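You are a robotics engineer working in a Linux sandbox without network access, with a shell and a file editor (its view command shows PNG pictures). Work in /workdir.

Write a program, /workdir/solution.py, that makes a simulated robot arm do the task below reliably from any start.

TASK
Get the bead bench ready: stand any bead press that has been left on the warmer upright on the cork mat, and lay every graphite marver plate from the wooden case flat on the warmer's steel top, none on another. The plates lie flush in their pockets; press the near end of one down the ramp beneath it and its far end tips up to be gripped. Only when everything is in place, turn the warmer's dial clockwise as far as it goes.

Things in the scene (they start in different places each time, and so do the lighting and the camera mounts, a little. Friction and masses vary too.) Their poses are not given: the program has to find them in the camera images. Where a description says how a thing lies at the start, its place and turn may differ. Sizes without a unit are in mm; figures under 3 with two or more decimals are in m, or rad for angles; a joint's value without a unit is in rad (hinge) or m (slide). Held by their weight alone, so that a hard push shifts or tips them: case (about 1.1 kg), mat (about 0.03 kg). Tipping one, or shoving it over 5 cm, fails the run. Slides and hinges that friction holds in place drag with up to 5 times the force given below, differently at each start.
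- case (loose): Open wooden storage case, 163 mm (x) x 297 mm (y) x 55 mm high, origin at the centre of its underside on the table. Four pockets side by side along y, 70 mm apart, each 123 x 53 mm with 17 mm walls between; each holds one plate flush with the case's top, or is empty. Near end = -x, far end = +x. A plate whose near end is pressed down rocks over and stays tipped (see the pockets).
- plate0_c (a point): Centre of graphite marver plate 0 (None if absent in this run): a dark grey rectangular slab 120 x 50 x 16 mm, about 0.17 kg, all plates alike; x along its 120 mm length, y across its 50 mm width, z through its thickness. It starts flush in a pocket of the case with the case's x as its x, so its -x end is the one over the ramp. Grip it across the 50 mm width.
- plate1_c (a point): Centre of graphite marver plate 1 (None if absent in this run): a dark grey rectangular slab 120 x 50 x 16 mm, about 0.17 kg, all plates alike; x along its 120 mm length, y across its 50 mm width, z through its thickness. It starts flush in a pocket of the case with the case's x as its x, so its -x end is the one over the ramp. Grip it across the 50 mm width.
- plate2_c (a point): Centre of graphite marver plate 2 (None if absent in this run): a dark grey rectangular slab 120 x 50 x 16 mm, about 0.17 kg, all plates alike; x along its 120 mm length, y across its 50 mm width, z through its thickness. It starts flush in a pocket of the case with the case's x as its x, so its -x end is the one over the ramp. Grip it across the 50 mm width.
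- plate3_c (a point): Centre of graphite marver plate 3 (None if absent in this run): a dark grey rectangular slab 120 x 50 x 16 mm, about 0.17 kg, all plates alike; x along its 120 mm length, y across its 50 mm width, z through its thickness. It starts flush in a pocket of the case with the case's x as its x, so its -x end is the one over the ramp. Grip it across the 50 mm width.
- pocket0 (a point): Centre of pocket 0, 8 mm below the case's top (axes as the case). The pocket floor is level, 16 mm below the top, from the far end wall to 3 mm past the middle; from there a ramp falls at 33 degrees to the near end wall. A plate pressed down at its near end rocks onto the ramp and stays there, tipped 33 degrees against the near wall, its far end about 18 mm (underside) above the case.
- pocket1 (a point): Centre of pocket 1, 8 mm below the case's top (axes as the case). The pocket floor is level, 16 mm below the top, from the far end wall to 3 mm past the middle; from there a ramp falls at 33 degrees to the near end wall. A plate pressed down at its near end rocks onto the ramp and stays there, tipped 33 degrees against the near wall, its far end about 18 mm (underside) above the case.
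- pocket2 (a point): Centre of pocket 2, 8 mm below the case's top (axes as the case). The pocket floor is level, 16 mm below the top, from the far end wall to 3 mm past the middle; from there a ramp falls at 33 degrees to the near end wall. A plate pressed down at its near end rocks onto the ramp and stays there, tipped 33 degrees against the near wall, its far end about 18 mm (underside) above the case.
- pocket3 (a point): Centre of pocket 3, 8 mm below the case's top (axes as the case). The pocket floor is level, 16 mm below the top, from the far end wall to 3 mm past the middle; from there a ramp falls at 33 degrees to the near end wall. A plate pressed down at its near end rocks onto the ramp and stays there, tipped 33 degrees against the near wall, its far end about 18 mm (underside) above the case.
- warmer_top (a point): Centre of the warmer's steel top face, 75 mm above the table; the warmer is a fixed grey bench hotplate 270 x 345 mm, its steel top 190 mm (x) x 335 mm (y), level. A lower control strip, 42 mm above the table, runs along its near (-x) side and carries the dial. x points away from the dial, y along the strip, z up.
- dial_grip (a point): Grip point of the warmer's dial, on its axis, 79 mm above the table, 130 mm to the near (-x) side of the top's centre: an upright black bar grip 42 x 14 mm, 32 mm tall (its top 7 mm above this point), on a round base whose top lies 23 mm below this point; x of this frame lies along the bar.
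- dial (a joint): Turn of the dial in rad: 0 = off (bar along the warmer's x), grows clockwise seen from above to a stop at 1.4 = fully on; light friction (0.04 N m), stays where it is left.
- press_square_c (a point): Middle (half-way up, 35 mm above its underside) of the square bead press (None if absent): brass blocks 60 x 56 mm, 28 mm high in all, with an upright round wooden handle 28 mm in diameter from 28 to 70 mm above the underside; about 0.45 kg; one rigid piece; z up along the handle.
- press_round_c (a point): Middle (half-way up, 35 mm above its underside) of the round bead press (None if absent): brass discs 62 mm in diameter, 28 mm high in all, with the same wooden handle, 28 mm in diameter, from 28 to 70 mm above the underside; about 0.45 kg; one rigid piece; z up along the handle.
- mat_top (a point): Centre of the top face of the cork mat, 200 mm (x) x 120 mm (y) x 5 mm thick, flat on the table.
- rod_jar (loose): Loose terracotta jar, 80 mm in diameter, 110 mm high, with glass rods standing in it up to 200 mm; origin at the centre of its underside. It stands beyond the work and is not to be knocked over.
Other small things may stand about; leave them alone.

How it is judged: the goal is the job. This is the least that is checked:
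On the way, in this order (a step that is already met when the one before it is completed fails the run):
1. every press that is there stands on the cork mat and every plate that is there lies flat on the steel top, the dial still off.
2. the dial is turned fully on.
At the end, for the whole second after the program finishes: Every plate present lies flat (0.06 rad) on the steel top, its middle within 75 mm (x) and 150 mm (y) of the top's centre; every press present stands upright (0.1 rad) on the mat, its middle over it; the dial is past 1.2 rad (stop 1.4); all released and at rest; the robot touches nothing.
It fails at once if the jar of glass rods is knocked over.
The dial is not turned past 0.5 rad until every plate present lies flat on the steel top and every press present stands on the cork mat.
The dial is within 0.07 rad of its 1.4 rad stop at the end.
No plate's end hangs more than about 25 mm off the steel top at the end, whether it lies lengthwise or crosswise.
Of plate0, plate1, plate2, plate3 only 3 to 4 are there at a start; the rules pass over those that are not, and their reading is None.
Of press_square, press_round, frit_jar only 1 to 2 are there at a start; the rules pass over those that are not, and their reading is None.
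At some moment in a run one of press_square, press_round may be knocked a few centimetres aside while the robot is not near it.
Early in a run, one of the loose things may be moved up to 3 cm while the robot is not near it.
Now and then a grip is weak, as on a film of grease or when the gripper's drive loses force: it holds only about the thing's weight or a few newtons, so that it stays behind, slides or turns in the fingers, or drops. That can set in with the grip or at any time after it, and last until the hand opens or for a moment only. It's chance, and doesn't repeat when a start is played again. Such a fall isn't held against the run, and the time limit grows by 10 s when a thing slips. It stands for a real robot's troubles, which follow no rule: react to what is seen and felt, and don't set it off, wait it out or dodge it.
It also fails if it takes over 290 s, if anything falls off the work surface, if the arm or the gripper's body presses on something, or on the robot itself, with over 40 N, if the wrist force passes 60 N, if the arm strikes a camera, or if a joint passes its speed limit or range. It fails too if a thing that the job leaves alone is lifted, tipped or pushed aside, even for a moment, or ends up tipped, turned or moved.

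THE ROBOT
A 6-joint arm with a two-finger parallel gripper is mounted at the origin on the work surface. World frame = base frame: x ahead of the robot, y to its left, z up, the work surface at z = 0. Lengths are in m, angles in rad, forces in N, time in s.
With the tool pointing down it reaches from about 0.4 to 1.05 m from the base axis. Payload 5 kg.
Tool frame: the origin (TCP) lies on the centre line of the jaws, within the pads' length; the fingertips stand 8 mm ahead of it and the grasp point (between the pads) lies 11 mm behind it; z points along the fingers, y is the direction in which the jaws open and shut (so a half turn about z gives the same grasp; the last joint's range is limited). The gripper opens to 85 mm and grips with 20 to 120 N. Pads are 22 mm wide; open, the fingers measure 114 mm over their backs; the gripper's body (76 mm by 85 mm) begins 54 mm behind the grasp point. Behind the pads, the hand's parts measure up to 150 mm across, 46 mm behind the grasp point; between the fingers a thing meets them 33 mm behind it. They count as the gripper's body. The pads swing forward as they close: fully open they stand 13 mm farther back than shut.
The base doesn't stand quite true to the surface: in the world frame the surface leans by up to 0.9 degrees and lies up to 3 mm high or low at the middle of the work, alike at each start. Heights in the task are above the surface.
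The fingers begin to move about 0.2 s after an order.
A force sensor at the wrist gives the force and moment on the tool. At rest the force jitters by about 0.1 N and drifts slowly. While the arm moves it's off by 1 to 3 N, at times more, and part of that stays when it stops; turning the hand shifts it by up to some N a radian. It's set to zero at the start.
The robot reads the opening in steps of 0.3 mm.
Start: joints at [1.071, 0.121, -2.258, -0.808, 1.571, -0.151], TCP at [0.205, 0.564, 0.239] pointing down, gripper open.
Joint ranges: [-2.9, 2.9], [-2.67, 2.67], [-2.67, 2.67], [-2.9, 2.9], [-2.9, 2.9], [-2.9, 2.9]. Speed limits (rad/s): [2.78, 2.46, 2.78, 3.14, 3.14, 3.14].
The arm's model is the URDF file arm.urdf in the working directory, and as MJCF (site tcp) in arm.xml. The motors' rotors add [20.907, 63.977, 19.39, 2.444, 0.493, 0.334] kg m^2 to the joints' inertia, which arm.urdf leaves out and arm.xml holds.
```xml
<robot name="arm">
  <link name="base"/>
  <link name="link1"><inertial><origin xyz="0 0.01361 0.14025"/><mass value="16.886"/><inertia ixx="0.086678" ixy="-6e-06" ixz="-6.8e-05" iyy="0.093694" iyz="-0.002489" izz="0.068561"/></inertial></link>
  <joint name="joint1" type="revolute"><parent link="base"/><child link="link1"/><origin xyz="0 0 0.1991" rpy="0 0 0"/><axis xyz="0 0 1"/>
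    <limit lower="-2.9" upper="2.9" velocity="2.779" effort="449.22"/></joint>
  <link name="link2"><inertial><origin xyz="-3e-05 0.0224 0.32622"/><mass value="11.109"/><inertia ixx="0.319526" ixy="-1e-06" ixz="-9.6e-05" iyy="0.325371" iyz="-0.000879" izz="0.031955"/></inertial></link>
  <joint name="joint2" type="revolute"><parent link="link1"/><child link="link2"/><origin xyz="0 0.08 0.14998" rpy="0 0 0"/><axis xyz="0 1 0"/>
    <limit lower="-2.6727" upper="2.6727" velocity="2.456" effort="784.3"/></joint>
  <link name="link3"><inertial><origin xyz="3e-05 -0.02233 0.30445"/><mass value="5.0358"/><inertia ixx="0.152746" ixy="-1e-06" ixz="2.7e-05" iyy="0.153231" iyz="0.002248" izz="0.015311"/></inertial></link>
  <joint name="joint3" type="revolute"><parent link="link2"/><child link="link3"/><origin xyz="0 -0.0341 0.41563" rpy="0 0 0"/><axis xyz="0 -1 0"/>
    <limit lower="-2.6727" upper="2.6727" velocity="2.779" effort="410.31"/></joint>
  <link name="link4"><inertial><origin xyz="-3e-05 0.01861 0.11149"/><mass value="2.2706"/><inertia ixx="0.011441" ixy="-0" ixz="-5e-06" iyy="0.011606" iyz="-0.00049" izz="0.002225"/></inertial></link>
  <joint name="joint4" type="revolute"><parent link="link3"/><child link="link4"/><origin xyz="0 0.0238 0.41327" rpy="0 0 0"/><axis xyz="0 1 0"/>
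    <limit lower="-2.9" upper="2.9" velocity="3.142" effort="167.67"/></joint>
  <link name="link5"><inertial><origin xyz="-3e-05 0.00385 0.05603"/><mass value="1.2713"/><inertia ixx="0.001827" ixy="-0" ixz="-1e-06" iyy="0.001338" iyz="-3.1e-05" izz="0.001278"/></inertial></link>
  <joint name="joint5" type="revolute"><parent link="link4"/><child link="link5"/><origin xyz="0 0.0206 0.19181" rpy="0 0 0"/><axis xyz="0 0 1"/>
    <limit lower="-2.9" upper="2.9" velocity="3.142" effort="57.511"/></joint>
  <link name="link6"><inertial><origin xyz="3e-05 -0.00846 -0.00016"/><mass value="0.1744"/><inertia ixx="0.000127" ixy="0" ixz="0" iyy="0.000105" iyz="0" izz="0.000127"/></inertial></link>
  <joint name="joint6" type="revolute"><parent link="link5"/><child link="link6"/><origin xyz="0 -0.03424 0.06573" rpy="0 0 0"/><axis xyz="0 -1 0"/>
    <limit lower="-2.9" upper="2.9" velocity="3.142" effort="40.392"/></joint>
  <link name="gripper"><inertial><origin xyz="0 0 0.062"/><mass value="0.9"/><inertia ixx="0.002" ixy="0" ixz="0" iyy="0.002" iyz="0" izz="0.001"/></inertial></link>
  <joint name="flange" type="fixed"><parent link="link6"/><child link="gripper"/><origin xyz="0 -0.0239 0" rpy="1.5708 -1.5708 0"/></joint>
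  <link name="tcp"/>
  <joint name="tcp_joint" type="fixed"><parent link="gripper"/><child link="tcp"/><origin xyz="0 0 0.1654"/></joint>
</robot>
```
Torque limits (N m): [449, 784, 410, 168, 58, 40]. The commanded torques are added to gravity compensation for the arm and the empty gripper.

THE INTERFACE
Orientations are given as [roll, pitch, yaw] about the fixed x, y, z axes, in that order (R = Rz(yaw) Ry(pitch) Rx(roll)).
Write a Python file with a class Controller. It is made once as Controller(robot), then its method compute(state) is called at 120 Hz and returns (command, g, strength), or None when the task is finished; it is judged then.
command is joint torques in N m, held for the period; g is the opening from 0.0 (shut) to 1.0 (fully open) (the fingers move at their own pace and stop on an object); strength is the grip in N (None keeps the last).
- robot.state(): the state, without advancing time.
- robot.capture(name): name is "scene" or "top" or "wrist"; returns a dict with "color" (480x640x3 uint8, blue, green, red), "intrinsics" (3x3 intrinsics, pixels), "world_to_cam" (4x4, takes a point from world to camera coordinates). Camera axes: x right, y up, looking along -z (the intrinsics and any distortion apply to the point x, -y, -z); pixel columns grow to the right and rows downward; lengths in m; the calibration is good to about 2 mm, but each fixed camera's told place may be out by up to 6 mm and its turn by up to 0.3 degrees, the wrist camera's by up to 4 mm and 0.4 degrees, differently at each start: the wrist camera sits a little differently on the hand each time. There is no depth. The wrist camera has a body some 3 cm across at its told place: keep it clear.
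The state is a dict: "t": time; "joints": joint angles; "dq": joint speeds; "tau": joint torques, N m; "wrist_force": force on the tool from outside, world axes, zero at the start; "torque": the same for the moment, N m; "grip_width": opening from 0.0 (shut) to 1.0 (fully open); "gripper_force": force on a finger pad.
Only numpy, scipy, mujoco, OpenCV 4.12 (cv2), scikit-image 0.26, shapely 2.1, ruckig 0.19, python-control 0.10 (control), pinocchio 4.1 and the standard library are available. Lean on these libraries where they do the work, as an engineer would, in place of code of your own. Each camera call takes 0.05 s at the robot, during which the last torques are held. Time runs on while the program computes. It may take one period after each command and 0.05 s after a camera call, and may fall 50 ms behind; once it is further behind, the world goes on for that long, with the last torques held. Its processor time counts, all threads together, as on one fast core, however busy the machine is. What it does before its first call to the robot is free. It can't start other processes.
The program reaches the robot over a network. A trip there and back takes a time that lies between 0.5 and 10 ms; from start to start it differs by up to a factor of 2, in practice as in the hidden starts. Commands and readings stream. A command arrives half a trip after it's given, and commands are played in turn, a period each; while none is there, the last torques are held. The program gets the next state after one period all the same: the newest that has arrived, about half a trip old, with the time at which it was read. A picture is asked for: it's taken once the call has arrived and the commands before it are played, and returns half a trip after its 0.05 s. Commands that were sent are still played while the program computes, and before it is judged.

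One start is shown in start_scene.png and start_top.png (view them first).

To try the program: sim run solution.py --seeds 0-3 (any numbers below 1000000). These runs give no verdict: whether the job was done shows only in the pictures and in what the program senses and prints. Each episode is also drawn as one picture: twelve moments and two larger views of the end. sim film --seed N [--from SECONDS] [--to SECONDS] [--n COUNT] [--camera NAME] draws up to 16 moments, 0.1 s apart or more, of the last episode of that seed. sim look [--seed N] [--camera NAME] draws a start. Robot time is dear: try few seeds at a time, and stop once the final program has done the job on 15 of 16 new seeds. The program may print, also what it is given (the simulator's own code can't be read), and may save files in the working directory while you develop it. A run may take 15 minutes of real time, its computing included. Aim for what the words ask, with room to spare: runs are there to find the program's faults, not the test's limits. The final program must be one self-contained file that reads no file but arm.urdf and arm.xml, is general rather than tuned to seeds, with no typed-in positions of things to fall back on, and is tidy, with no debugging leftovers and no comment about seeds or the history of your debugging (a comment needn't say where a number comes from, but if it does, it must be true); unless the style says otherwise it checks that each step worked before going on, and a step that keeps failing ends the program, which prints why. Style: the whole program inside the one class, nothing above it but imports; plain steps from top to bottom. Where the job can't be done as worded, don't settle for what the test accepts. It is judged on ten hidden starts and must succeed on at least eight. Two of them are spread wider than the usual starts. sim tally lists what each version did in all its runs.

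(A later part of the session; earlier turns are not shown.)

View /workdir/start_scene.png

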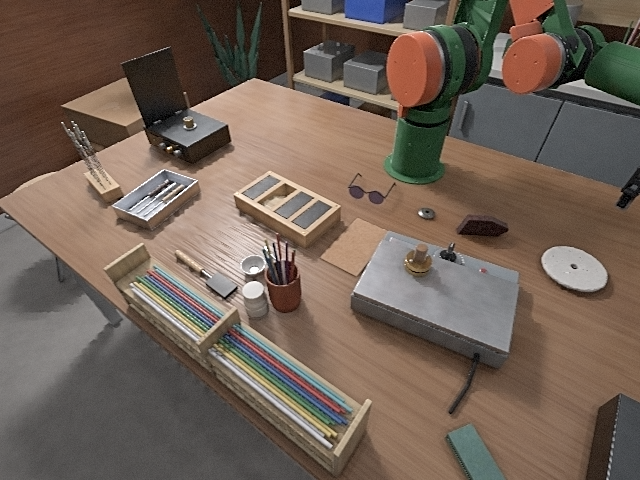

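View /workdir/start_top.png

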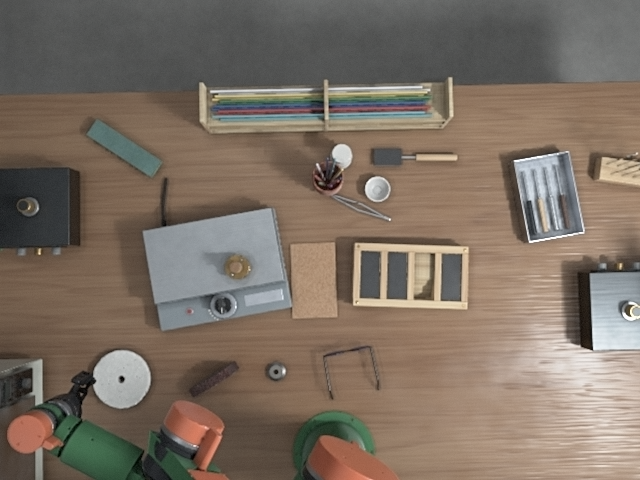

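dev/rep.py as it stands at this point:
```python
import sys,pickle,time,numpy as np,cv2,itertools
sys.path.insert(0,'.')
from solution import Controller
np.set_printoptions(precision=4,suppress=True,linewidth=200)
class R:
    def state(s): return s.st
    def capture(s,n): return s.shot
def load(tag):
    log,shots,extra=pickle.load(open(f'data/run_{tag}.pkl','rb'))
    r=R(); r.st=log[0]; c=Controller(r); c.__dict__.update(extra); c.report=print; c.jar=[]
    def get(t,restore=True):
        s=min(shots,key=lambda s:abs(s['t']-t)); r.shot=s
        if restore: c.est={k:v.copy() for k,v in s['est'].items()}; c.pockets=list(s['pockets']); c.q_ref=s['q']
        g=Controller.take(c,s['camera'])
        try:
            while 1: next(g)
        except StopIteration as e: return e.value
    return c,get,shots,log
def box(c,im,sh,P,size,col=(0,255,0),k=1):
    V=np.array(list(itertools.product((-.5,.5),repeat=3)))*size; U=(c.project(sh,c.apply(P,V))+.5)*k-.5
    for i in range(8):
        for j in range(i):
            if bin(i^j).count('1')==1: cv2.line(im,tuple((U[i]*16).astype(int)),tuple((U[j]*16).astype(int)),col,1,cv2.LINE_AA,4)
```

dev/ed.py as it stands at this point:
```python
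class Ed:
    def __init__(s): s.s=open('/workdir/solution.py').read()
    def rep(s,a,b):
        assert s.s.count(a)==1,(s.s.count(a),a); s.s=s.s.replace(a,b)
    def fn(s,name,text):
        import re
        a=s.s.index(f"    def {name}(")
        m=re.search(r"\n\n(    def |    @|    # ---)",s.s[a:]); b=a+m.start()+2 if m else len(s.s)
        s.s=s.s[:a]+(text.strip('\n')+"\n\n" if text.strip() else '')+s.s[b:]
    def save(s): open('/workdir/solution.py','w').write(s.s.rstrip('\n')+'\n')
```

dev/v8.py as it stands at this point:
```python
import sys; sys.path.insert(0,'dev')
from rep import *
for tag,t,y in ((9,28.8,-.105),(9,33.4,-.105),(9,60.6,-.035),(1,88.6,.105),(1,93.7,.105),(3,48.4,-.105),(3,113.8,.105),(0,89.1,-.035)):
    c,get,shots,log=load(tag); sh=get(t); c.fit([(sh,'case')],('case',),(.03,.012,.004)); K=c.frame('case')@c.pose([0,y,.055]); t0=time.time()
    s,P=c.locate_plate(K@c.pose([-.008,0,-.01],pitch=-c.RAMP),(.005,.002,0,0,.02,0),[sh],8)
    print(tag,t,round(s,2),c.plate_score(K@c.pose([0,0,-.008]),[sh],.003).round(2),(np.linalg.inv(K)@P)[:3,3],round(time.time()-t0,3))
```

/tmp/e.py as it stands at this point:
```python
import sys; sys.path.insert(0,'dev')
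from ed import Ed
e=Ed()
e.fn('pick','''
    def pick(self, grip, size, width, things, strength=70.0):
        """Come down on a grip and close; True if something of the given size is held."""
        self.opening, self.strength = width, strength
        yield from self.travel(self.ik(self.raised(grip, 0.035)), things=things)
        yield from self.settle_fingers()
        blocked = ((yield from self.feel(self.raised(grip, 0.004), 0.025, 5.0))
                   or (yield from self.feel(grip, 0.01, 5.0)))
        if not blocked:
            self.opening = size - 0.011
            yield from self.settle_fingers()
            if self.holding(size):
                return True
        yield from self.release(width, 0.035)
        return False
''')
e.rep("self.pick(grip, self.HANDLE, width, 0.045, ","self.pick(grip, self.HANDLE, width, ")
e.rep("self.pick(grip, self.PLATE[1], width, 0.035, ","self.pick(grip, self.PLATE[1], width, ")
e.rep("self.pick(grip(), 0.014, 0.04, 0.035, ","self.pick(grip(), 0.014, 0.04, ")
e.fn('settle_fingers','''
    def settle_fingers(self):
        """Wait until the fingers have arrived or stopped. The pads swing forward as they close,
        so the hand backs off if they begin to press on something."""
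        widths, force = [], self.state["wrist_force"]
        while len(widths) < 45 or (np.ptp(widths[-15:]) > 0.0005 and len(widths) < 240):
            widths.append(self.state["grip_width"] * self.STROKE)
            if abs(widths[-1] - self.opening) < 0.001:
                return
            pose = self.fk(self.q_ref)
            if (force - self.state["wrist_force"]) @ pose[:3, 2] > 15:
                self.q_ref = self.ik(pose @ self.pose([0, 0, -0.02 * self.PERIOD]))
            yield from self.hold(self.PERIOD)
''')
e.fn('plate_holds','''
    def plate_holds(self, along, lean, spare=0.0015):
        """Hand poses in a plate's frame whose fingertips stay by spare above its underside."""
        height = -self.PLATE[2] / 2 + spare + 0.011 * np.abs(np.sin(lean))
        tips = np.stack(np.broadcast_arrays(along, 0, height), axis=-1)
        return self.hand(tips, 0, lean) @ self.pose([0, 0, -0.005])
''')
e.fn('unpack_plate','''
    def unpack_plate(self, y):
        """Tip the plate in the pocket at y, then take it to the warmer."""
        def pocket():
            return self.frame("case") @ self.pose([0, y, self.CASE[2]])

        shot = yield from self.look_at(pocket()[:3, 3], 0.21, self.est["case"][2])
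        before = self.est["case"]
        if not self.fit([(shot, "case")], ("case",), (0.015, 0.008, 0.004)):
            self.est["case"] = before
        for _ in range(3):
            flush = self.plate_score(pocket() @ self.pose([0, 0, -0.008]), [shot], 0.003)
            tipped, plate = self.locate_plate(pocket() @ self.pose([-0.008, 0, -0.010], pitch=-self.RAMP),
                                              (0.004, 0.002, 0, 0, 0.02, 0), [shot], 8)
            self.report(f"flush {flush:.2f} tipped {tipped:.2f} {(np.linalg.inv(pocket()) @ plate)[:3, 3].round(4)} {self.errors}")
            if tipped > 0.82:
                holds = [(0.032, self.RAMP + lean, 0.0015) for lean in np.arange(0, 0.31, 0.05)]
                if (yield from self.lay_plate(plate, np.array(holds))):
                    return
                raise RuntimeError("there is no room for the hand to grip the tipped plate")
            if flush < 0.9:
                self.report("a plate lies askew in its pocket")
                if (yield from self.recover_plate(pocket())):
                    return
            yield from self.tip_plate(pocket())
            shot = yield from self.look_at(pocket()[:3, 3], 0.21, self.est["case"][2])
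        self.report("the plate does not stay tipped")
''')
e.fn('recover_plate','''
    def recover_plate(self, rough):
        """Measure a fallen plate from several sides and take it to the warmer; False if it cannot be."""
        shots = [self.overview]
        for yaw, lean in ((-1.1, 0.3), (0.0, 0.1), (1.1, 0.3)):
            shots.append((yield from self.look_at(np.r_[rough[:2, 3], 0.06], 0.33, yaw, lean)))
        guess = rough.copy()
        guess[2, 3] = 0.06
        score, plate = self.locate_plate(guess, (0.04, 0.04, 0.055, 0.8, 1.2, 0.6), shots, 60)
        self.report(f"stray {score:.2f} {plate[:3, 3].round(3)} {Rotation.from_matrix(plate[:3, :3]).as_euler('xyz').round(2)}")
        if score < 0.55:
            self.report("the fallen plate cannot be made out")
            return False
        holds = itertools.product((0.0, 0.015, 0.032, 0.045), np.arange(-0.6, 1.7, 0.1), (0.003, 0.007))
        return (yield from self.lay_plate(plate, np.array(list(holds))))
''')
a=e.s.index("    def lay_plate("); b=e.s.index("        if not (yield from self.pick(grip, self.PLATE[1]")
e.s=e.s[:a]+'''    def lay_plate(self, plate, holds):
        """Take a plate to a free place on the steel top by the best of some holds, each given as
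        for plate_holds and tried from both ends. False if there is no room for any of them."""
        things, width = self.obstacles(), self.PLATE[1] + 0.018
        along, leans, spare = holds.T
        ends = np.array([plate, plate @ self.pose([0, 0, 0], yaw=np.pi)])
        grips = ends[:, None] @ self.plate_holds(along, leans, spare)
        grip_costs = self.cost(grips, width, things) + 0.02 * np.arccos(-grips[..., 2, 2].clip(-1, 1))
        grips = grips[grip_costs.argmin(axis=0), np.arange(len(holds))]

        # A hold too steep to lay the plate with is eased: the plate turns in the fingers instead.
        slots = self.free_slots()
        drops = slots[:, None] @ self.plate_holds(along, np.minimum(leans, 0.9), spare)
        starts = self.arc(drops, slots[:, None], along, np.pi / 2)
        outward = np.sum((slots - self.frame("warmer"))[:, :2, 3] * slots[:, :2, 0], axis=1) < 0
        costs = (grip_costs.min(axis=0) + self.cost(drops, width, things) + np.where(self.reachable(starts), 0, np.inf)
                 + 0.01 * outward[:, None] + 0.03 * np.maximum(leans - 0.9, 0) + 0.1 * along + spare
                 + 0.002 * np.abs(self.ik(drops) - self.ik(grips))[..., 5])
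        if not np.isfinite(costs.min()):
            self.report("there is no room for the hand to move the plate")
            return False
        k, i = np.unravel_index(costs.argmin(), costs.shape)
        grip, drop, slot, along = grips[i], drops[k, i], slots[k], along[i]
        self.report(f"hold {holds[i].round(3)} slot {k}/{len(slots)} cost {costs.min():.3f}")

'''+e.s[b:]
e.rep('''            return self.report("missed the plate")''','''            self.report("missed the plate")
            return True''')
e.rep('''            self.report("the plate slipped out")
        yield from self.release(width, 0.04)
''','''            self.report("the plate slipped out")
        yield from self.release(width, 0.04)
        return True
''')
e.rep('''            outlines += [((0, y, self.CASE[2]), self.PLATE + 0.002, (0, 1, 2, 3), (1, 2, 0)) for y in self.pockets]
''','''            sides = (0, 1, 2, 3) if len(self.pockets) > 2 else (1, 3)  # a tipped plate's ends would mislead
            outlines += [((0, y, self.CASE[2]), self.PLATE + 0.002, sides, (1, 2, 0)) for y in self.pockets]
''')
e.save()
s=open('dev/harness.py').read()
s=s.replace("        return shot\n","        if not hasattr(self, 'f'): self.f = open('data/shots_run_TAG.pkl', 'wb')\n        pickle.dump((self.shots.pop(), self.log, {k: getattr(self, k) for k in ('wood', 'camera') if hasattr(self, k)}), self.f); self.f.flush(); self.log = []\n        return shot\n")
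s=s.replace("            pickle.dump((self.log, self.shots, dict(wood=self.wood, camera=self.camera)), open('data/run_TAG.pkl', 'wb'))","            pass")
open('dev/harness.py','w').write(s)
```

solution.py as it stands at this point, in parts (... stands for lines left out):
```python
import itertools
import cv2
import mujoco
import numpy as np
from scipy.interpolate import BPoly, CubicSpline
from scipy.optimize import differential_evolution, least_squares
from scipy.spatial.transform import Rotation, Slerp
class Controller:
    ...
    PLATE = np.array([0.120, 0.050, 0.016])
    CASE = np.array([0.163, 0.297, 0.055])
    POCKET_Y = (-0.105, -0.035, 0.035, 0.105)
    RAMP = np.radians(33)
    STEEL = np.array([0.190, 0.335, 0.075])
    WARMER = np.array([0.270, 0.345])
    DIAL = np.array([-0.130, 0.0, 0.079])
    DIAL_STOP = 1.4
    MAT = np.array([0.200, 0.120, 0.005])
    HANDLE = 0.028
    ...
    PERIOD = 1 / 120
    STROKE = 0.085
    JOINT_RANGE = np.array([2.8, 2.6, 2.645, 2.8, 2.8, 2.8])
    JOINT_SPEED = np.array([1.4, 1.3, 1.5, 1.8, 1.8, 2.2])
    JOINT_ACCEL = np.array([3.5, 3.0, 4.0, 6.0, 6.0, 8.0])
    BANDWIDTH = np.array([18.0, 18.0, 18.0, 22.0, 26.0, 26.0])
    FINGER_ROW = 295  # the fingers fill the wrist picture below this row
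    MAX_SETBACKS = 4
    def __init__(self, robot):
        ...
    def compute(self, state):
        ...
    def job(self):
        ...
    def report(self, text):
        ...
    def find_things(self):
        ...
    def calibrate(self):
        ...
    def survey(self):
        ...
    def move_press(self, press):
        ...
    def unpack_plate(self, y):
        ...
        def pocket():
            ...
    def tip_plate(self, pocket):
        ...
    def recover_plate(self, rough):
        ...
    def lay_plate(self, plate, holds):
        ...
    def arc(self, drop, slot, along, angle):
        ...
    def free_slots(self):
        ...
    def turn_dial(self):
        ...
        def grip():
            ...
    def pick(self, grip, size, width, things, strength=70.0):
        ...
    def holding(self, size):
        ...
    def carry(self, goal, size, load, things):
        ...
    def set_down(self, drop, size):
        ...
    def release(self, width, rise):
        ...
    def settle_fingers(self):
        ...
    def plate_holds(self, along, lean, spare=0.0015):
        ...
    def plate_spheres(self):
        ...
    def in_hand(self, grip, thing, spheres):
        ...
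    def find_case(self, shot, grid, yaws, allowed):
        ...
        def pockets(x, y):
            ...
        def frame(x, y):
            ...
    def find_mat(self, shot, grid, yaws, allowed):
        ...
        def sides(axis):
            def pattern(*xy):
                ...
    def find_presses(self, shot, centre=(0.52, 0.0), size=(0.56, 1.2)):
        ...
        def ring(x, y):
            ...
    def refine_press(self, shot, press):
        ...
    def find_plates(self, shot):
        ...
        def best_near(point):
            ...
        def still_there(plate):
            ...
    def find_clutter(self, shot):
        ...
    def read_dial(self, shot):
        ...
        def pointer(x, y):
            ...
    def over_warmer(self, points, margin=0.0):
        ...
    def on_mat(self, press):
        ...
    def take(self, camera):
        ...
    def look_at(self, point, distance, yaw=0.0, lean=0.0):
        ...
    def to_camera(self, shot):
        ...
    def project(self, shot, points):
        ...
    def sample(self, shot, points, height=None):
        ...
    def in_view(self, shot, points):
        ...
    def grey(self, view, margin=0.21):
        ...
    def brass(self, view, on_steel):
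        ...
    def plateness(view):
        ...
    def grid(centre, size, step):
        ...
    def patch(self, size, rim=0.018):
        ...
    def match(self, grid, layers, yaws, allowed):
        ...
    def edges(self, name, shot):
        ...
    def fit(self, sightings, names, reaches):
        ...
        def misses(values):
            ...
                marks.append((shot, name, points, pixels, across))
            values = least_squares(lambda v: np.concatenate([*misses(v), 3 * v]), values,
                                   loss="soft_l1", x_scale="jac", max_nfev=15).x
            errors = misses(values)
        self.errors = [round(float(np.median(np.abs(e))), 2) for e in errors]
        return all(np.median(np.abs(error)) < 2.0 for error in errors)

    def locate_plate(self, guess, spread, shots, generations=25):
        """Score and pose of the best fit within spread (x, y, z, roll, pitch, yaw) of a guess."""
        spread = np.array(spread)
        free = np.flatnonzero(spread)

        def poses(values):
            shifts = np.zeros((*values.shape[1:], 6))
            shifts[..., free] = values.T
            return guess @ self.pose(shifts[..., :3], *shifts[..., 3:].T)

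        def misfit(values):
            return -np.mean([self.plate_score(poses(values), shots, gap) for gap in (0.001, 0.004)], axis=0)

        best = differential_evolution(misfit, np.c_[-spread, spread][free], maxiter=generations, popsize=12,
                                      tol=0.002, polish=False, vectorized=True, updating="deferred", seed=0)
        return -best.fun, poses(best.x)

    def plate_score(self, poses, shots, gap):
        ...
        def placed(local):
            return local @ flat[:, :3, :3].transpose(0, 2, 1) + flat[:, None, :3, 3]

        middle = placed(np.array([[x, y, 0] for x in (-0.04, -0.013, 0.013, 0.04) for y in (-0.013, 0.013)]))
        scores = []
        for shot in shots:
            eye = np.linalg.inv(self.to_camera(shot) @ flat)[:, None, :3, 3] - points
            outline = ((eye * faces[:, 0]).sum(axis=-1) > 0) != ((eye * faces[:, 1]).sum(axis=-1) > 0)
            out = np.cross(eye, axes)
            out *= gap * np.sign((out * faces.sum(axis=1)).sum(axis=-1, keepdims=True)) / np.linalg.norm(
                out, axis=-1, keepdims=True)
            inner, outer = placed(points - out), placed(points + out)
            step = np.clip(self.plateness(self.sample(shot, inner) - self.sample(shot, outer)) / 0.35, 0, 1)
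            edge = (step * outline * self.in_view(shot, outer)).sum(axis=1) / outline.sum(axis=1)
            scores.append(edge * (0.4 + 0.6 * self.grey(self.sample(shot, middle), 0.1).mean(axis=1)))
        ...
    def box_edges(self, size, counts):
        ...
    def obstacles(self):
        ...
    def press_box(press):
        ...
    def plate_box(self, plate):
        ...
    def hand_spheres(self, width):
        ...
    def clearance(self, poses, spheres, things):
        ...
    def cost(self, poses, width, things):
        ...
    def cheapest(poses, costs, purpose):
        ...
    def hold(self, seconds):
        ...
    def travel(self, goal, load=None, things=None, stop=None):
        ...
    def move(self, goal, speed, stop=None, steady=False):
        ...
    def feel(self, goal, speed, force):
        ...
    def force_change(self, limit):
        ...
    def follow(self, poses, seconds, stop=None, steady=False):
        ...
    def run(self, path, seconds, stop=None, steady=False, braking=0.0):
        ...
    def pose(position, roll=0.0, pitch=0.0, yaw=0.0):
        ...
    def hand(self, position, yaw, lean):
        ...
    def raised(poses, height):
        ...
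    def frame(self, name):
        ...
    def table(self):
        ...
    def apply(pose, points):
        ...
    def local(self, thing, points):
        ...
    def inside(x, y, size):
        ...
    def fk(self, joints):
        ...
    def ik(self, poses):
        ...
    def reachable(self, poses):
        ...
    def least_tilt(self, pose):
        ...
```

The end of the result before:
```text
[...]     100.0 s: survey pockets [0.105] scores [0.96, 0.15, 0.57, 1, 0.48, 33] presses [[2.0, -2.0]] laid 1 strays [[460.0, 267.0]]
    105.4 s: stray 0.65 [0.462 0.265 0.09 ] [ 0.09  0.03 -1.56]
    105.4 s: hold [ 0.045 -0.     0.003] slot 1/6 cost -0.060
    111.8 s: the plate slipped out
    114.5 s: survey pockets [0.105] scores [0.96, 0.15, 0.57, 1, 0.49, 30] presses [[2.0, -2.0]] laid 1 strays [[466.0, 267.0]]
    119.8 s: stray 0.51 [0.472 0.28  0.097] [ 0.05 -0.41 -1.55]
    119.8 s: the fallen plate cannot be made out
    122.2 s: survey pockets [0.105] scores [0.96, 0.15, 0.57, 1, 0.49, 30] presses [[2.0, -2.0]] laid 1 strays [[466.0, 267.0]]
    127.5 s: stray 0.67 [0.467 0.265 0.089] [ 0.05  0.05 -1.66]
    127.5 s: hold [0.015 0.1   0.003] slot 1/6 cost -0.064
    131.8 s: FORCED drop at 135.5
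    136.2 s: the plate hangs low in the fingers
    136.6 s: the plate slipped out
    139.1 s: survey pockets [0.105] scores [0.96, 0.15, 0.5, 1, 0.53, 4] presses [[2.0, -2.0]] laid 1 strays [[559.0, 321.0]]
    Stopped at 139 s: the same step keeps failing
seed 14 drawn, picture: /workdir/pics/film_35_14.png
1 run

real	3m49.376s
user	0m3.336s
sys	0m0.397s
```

```bash
cd /workdir; mkdir -p keep; for s in 18 9 14; do cp data/run_$s.pkl data/run_d$s.pkl; done; cat > dev/stray.py <<'E'
import sys; sys.path.insert(0,'dev')
from rep import *
from scipy.spatial.transform import Rotation
CASES=[('d18',39.5,.49,-.27,1.4),('d18',80.6,.76,-.201,.35),('d18',125.5,.646,-.084,0),('d9',71.6,.487,-.288,-1.3),('d9',113.6,.547,-.288,-1.5),('d14',65.9,.538,.258,-1.4),('d14',105.4,.46,.267,-1.55),('d14',119.8,.466,.267,-1.55)]
try: exec(open('dev/cases.py').read())
except FileNotFoundError: pass
def cases(sel=None):
    for n,(tag,t,x,y,yaw) in enumerate(CASES):
        if sel and n not in sel: continue
        c,get,shots,log=load(tag); k=min(range(len(shots)),key=lambda i:abs(shots[i]['t']-t))
        top=[s for s in shots[:k] if s['camera']=='top'][-1]
        S=[get(s['t']) for s in [top]+shots[k-2:k+1]]; c.laid=shots[k]['laid']; c.presses=shots[k]['presses']
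        yield tag,t,c,S,c.pose([x,y,.06],yaw=yaw)
def tile(c,S,P):
    R=[]
    for sh in S:
        k=5 if sh['camera']=='top' else 1.4
        im=cv2.resize(sh['color'],None,fx=k,fy=k,interpolation=cv2.INTER_CUBIC); box(c,im,sh,P,c.PLATE,k=k)
        u,v=(c.project(sh,P[:3,3])*k).astype(int); im=cv2.copyMakeBorder(im,200,200,200,200,0); R.append(im[v+60:v+340,u+70:u+330])
    return np.hstack(R)
def sheet(T):
    if len(T)%2: T.append(T[0]*0)
    cv2.imwrite('m.png',np.vstack([np.hstack(T[i:i+2]) for i in range(0,len(T),2)]))
if __name__=='__main__':
    T=[]
    for tag,t,c,S,G in cases([int(a) for a in sys.argv[1:]]):
        t0=time.time()
        s,P=c.measure_plate(G,S) if hasattr(c,'measure_plate') else c.locate_plate(G,(0.04, 0.04, 0.055, 0.8, 1.2, 0.6),S,60)
        print(tag,t,round(s,2),P[:3,3],Rotation.from_matrix(P[:3,:3]).as_euler('xyz').round(2),round(time.time()-t0,2)); T.append(tile(c,S,P))
    sheet(T)
E
python dev/stray.py
```

View /workdir/m.png

```text
d18 39.5 0.75 [ 0.4908 -0.2701  0.0905] [-0.16 -0.01  1.39] 0.66
d18 80.6 0.68 [ 0.766  -0.2015  0.0179] [-0.01  0.02  0.35] 0.72
d18 125.5 0.8 [ 0.648  -0.0852  0.014 ] [-0.33  0.03 -0.03] 0.59
d9 71.6 0.64 [ 0.4871 -0.2914  0.0904] [ 0.2  -0.01 -1.34] 0.64
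d9 113.6 0.53 [ 0.5472 -0.2897  0.0916] [ 0.17  0.03 -1.5 ] 0.74
d14 65.9 0.64 [0.5373 0.2592 0.0896] [ 0.19  0.01 -1.37] 0.6
d14 105.4 0.65 [0.4614 0.265  0.089 ] [ 0.07  0.04 -1.55] 0.74
d14 119.8 0.67 [0.4676 0.2649 0.0895] [ 0.06  0.06 -1.66] 0.72
```

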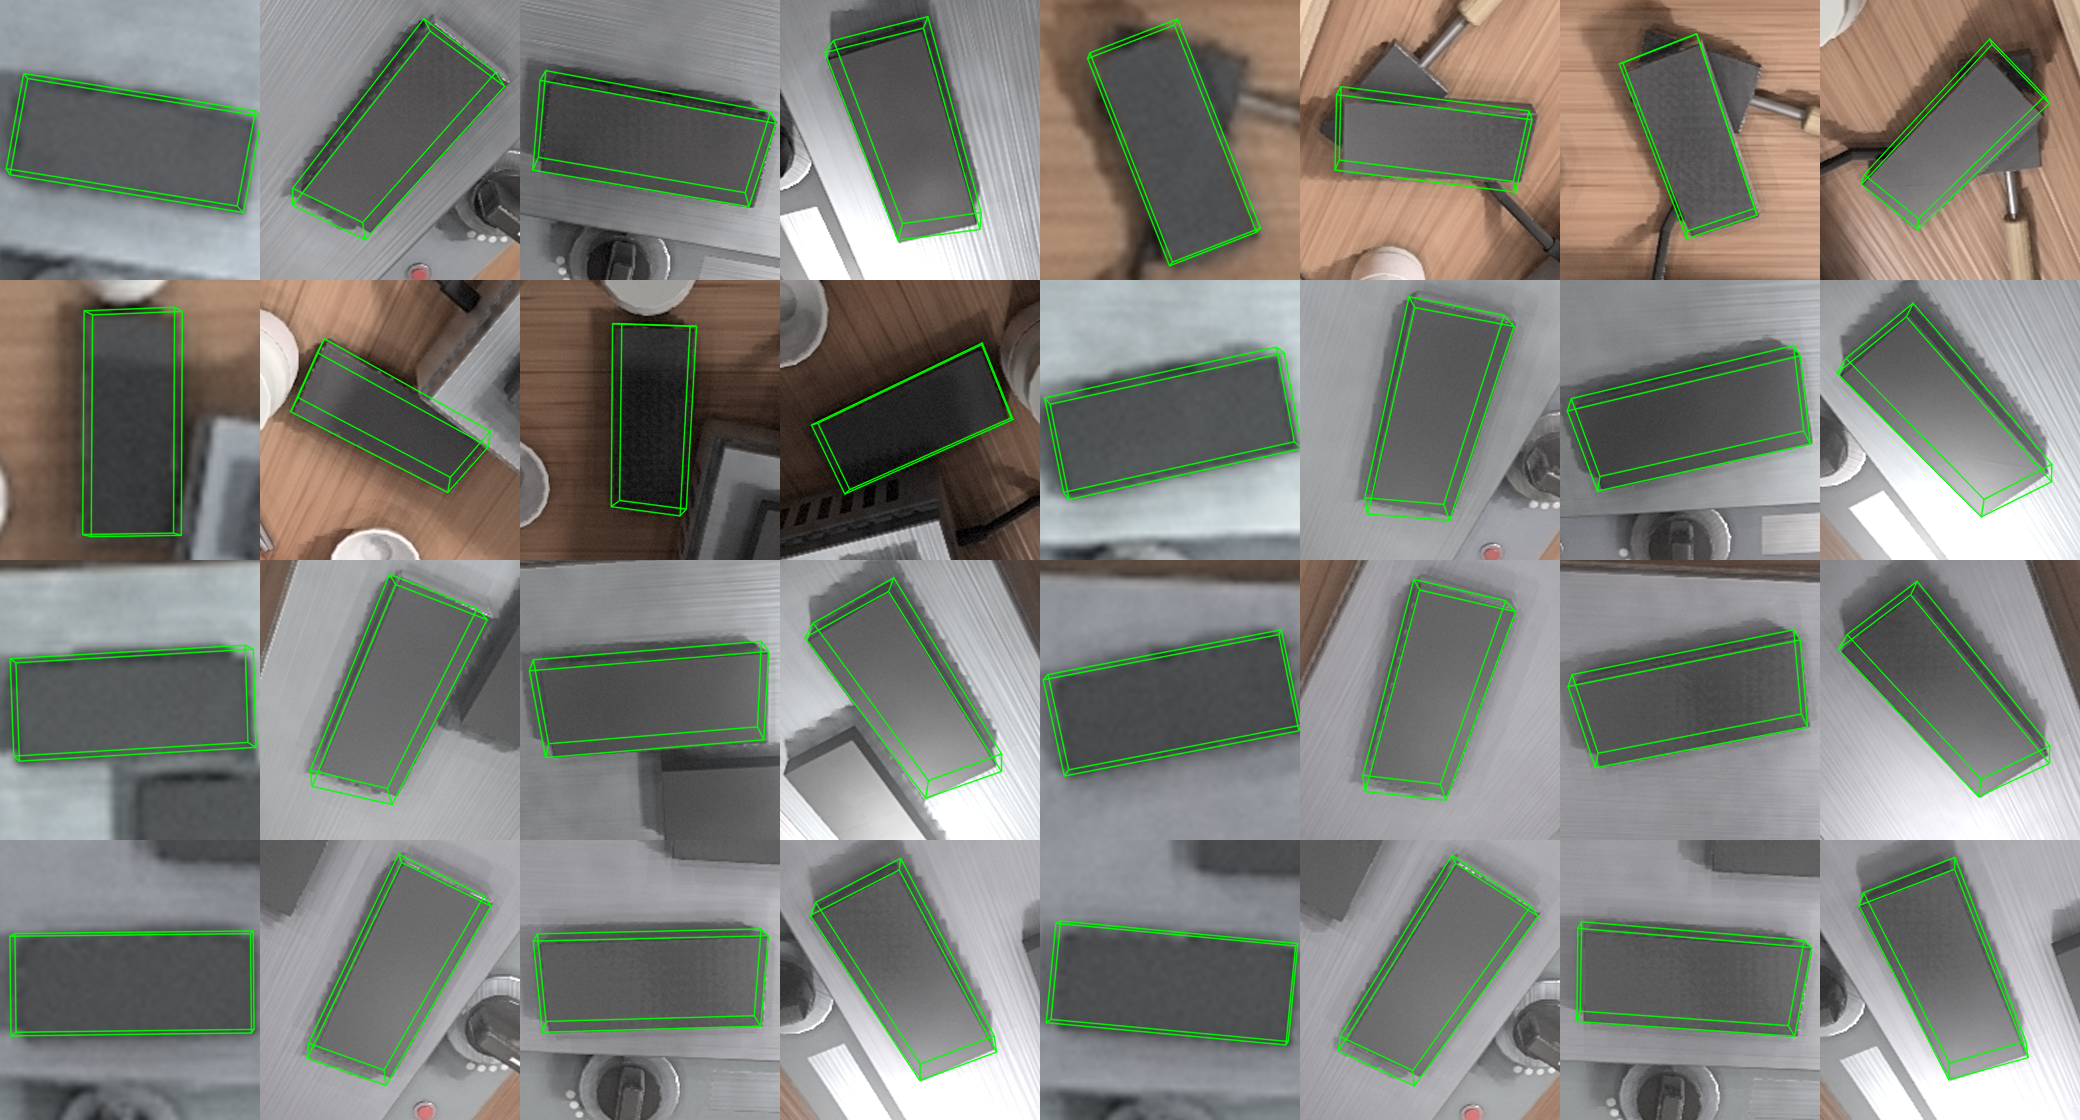

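```bash
cd /workdir; cat > /tmp/e.py <<'E'
import sys; sys.path.insert(0,'dev')
from ed import Ed
e=Ed()
e.rep('''            outline = ((eye * faces[:, 0]).sum(axis=-1) > 0) != ((eye * faces[:, 1]).sum(axis=-1) > 0)
''','''            faces_seen = (np.einsum("npk,pfk->npf", eye, faces) > 0).sum(axis=-1)
''')
e.rep('''            step = np.clip(self.plateness(self.sample(shot, inner) - self.sample(shot, outer)) / 0.35, 0, 1)
            edge = (step * outline * self.in_view(shot, outer)).sum(axis=1) / outline.sum(axis=1)
''','''            change = self.sample(shot, inner) - self.sample(shot, outer)
            step = np.where(faces_seen == 1, self.plateness(change) / 0.35, np.abs(change) @ (4, 8, 0)).clip(0, 1)
            edge = (step * (faces_seen > 0) * self.in_view(shot, outer)).sum(axis=1) / (faces_seen > 0).sum(axis=1)
''')
e.rep('''        guess = rough.copy()
        guess[2, 3] = 0.06
        score, plate = self.locate_plate(guess, (0.04, 0.04, 0.055, 0.8, 1.2, 0.6), shots, 60)
''','''        score, plate = self.measure_plate(rough, shots)
''')
e.rep("    def locate_plate(",'''    def measure_plate(self, rough, shots):
        """Score and pose of a fallen plate: flat on what is beneath it, unless a slant fits better."""
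        guess = self.raised(rough, 0.06 - rough[2, 3])
        score, plate = self.locate_plate(guess, (0.04, 0.04, 0.055, 0.8, 1.2, 0.6), shots, 60)
        middle, floor = plate[:2, 3], 0.0
        for name, size in (("mat", self.MAT), ("case", self.CASE), ("warmer", self.STEEL)):
            if self.inside(*self.local(name, middle), size):
                floor = size[2]
        guess = self.pose([*middle, floor + self.PLATE[2] / 2], yaw=np.arctan2(plate[1, 0], plate[0, 0]))
        flat_score, flat = self.locate_plate(guess, (0.01, 0.01, 0, 0, 0, 0.1), shots, 20)
        print(f"   free {score:.2f} z {plate[2, 3]:.4f} {plate[2, :2].round(2)} flat {flat_score:.2f}")
        return (flat_score, flat) if flat_score > score - 0.08 else (score, plate)

    def locate_plate(''')
e.save()
E
python /tmp/e.py; python dev/stray.py; python dev/v8.py
```

View /workdir/m.png

```text
   free 0.76 z 0.0902 [ 0.06 -0.03] flat 0.66
d18 39.5 0.76 [ 0.491  -0.2715  0.0902] [-0.03 -0.06  1.38] 0.9
   free 0.74 z 0.0180 [ 0.14 -0.04] flat 0.69
d18 80.6 0.69 [ 0.7626 -0.2025  0.008 ] [0.   0.   0.39] 0.89
   free 0.82 z 0.0126 [-0.01 -0.16] flat 0.80
d18 125.5 0.8 [ 0.6477 -0.0862  0.008 ] [ 0.    0.   -0.03] 0.79
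   free 0.62 z 0.0873 [-0.04  0.15] flat 0.58
d9 71.6 0.58 [ 0.4888 -0.2921  0.083 ] [ 0.    0.   -1.34] 1.07
   free 0.57 z 0.0885 [-0.07  0.04] flat 0.54
d9 113.6 0.54 [ 0.5485 -0.2886  0.083 ] [ 0.    0.   -1.46] 0.99
   free 0.61 z 0.0884 [-0.05 -0.16] flat 0.57
d14 65.9 0.57 [0.539  0.2583 0.083 ] [ 0.    0.   -1.37] 0.99
   free 0.64 z 0.0882 [-0.03  0.16] flat 0.57
d14 105.4 0.57 [0.4628 0.2642 0.083 ] [ 0.    0.   -1.54] 0.95
   free 0.66 z 0.0899 [-0.08 -0.01] flat 0.60
d14 119.8 0.6 [0.4676 0.2633 0.083 ] [ 0.    0.   -1.68] 1.02
9 28.8 0.79 0.98 [-0.0039  0.0007 -0.0073] 0.028
9 33.4 0.52 1.0 [-0.0057  0.0001 -0.0085] 0.027
9 60.6 0.75 0.98 [-0.0038  0.0011 -0.0073] 0.023
1 88.6 0.0 0.0 [-0.0082  0.0015 -0.0101] 0.007
1 93.7 0.0 0.0 [-0.0082  0.0015 -0.0101] 0.006
3 48.4 0.97 0.84 [-0.0074 -0.0011 -0.0096] 0.026
3 113.8 0.0 0.0 [-0.0082  0.0015 -0.0101] 0.007
0 89.1 0.97 0.89 [-0.0091  0.0004 -0.0107] 0.023
```

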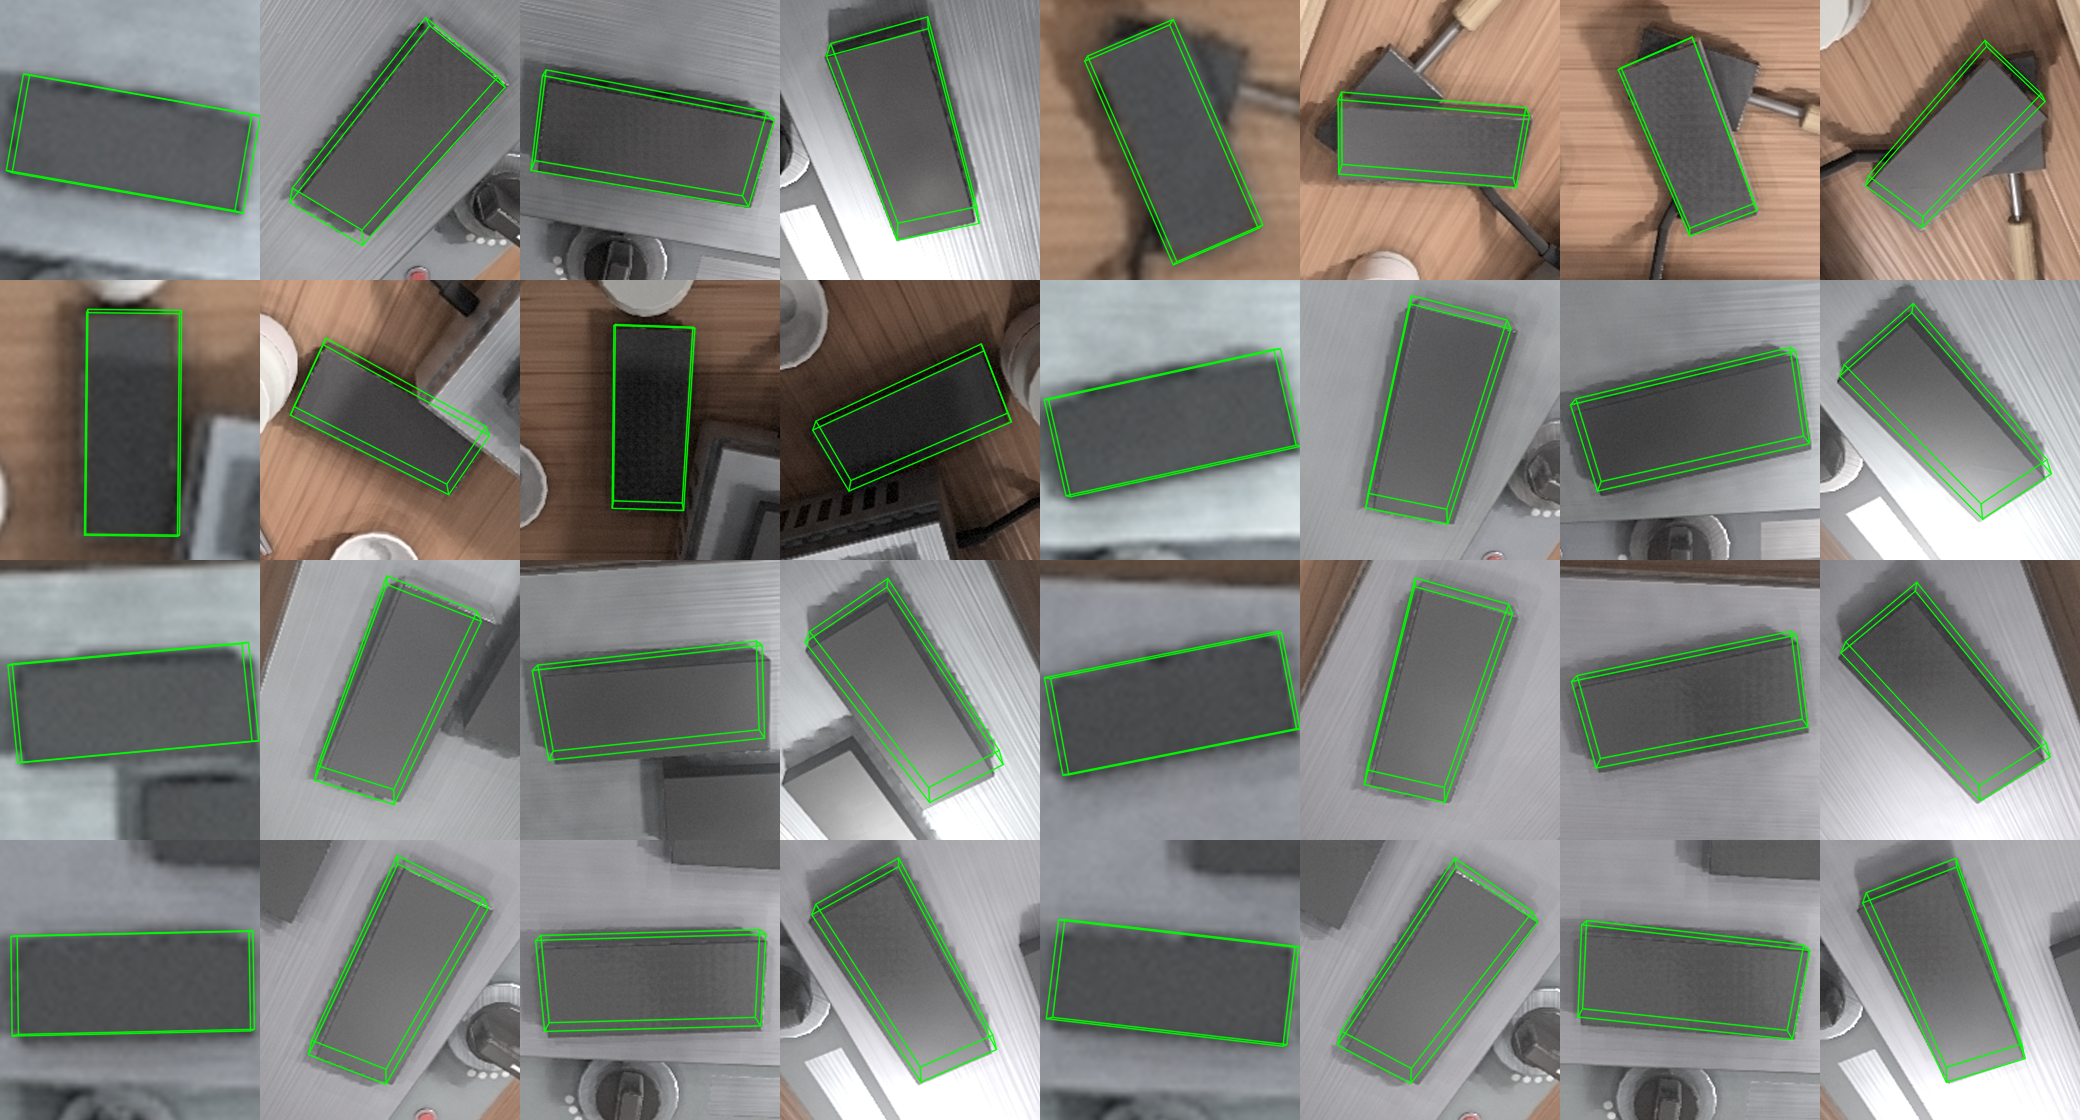

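```bash
cd /workdir; cat > dev/v12.py <<'E'
import sys; sys.path.insert(0,'dev')
from stray import *
from scipy.optimize import differential_evolution
def score(self,poses,shots,gap):
    W=self.W
    flat=poses.reshape(-1,4,4); points,axes,faces=self.plate_edges
    placed=lambda l:l@flat[:,:3,:3].transpose(0,2,1)+flat[:,None,:3,3]
    middle=placed(np.array([[x,y,0] for x in(-.04,-.013,.013,.04) for y in(-.013,.013)])); S=[]
    gap={.001:W['g1'],.004:W['g2']}[gap]
    for shot in shots:
        eye=np.linalg.inv(self.to_camera(shot)@flat)[:,None,:3,3]-points
        n=(np.einsum("npk,pfk->npf",eye,faces)>0).sum(-1)
        out=np.cross(eye,axes); out*=gap*np.sign((out*faces.sum(1)).sum(-1,keepdims=True))/np.linalg.norm(out,axis=-1,keepdims=True)
        ch=self.sample(shot,placed(points-out))-self.sample(shot,placed(points+out))
        st=np.where(n==1,self.plateness(ch)/W['sat'],np.abs(ch)@(1,2,0)/W['sat2']).clip(0,1)
        w=(n>0)*np.where(points[:,2]>.007,1,W['low'])
        S.append((st*w*self.in_view(shot,placed(points))).sum(1)/w.sum(1)*(.4+.6*self.grey(self.sample(shot,middle),.1).mean(1)))
    return np.mean(S,0).reshape(poses.shape[:-2])
Controller.plate_score=score
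C=list(cases())
for W in [dict(g1=a,g2=b,sat=s,sat2=s2,low=l) for a,b in((.001,.004),(.0007,.002)) for s,s2,l in((.35,.25,0),(.2,.2,0),(.6,.4,0),(.2,.2,.3))]:
    r=[]
    for tag,t,c,S,G in C:
        c.W=W; s,P=c.locate_plate(G,(0.04,0.04,0.055,0.8,1.2,0.6),S,60); r.append('%.2f/%.0f/%.2f'%(s,P[2,3]*1e3,np.arccos(P[2,2])))
    print(list(W.values()),*r)
E
python dev/v12.py
cat > dev/v13.py <<'E'
import sys; sys.path.insert(0,'dev')
from rep import *
I=[]
for tag,t in ((1,88.6),(3,109),(12,102.3),('d18',104.5)):
    c,get,shots,log=load(tag); sh=get(t); a=c.est['case'].copy(); ok=c.fit([(sh,'case')],('case',),(.015,.008,.004)); print(a,c.est['case'],ok,c.errors,c.pockets)
    im=sh['color'].copy(); P,N,K=c.edges('case',sh)
    for u in c.project(sh,c.apply(c.frame('case'),P)): cv2.circle(im,tuple(u.round().astype(int)),1,(0,255,0),-1)
    f=cv2.cvtColor(np.clip((sh['channels']@(-.5,1,-4)+2.8)*200,0,255).astype(np.uint8),cv2.COLOR_GRAY2BGR)
    I.append(np.hstack([im,f])[:330])
cv2.imwrite('m.png',np.vstack(I))
E
python dev/v13.py
```

View /workdir/m.png

```text
[0.001, 0.004, 0.35, 0.25, 0] 0.82/90/0.05 0.87/19/0.17 0.88/13/0.15 0.72/85/0.10 0.57/95/0.35 0.71/86/0.11 0.68/89/0.10 0.70/89/0.07
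[0.001, 0.004, 0.2, 0.2, 0] 0.90/89/0.05 0.92/19/0.15 0.94/13/0.09 0.85/84/0.11 0.66/99/0.51 0.83/87/0.10 0.81/89/0.16 0.82/88/0.15
[0.001, 0.004, 0.6, 0.4, 0] 0.62/86/0.11 0.79/17/0.17 0.78/10/0.08 0.46/89/0.16 0.39/51/0.22 0.47/87/0.13 0.44/102/0.39 0.47/88/0.11
[0.001, 0.004, 0.2, 0.2, 0.3] 0.88/89/0.06 0.87/19/0.19 0.93/13/0.09 0.80/85/0.14 0.68/88/0.19 0.80/87/0.15 0.79/89/0.17 0.81/90/0.08
[0.0007, 0.002, 0.35, 0.25, 0] 0.74/89/0.06 0.81/19/0.19 0.80/10/0.09 0.65/84/0.09 0.50/88/0.10 0.61/87/0.12 0.33/43/1.13 0.60/89/0.06
[0.0007, 0.002, 0.2, 0.2, 0] 0.84/89/0.05 0.88/21/0.20 0.88/11/0.15 0.78/85/0.09 0.52/111/1.08 0.76/87/0.10 0.75/88/0.12 0.75/89/0.07
[0.0007, 0.002, 0.6, 0.4, 0] 0.56/89/0.06 0.67/18/0.18 0.67/10/0.08 0.43/84/0.06 0.32/50/0.11 0.38/57/0.94 0.38/88/0.12 0.37/88/0.05
[0.0007, 0.002, 0.2, 0.2, 0.3] 0.82/90/0.07 0.82/20/0.18 0.86/13/0.12 0.73/87/0.09 0.59/88/0.15 0.71/88/0.11 0.72/89/0.13 0.72/90/0.08
Traceback (most recent call last):
  File "/workdir/dev/v13.py", line 5, in <module>
    c,get,shots,log=load(tag); sh=get(t); a=c.est['case'].copy(); ok=c.fit([(sh,'case')],('case',),(.015,.008,.004)); print(a,c.est['case'],ok,c.errors,c.pockets)
                                                                                                                                               ^^^^^^^^
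AttributeError: 'Controller' object has no attribute 'errors'
```

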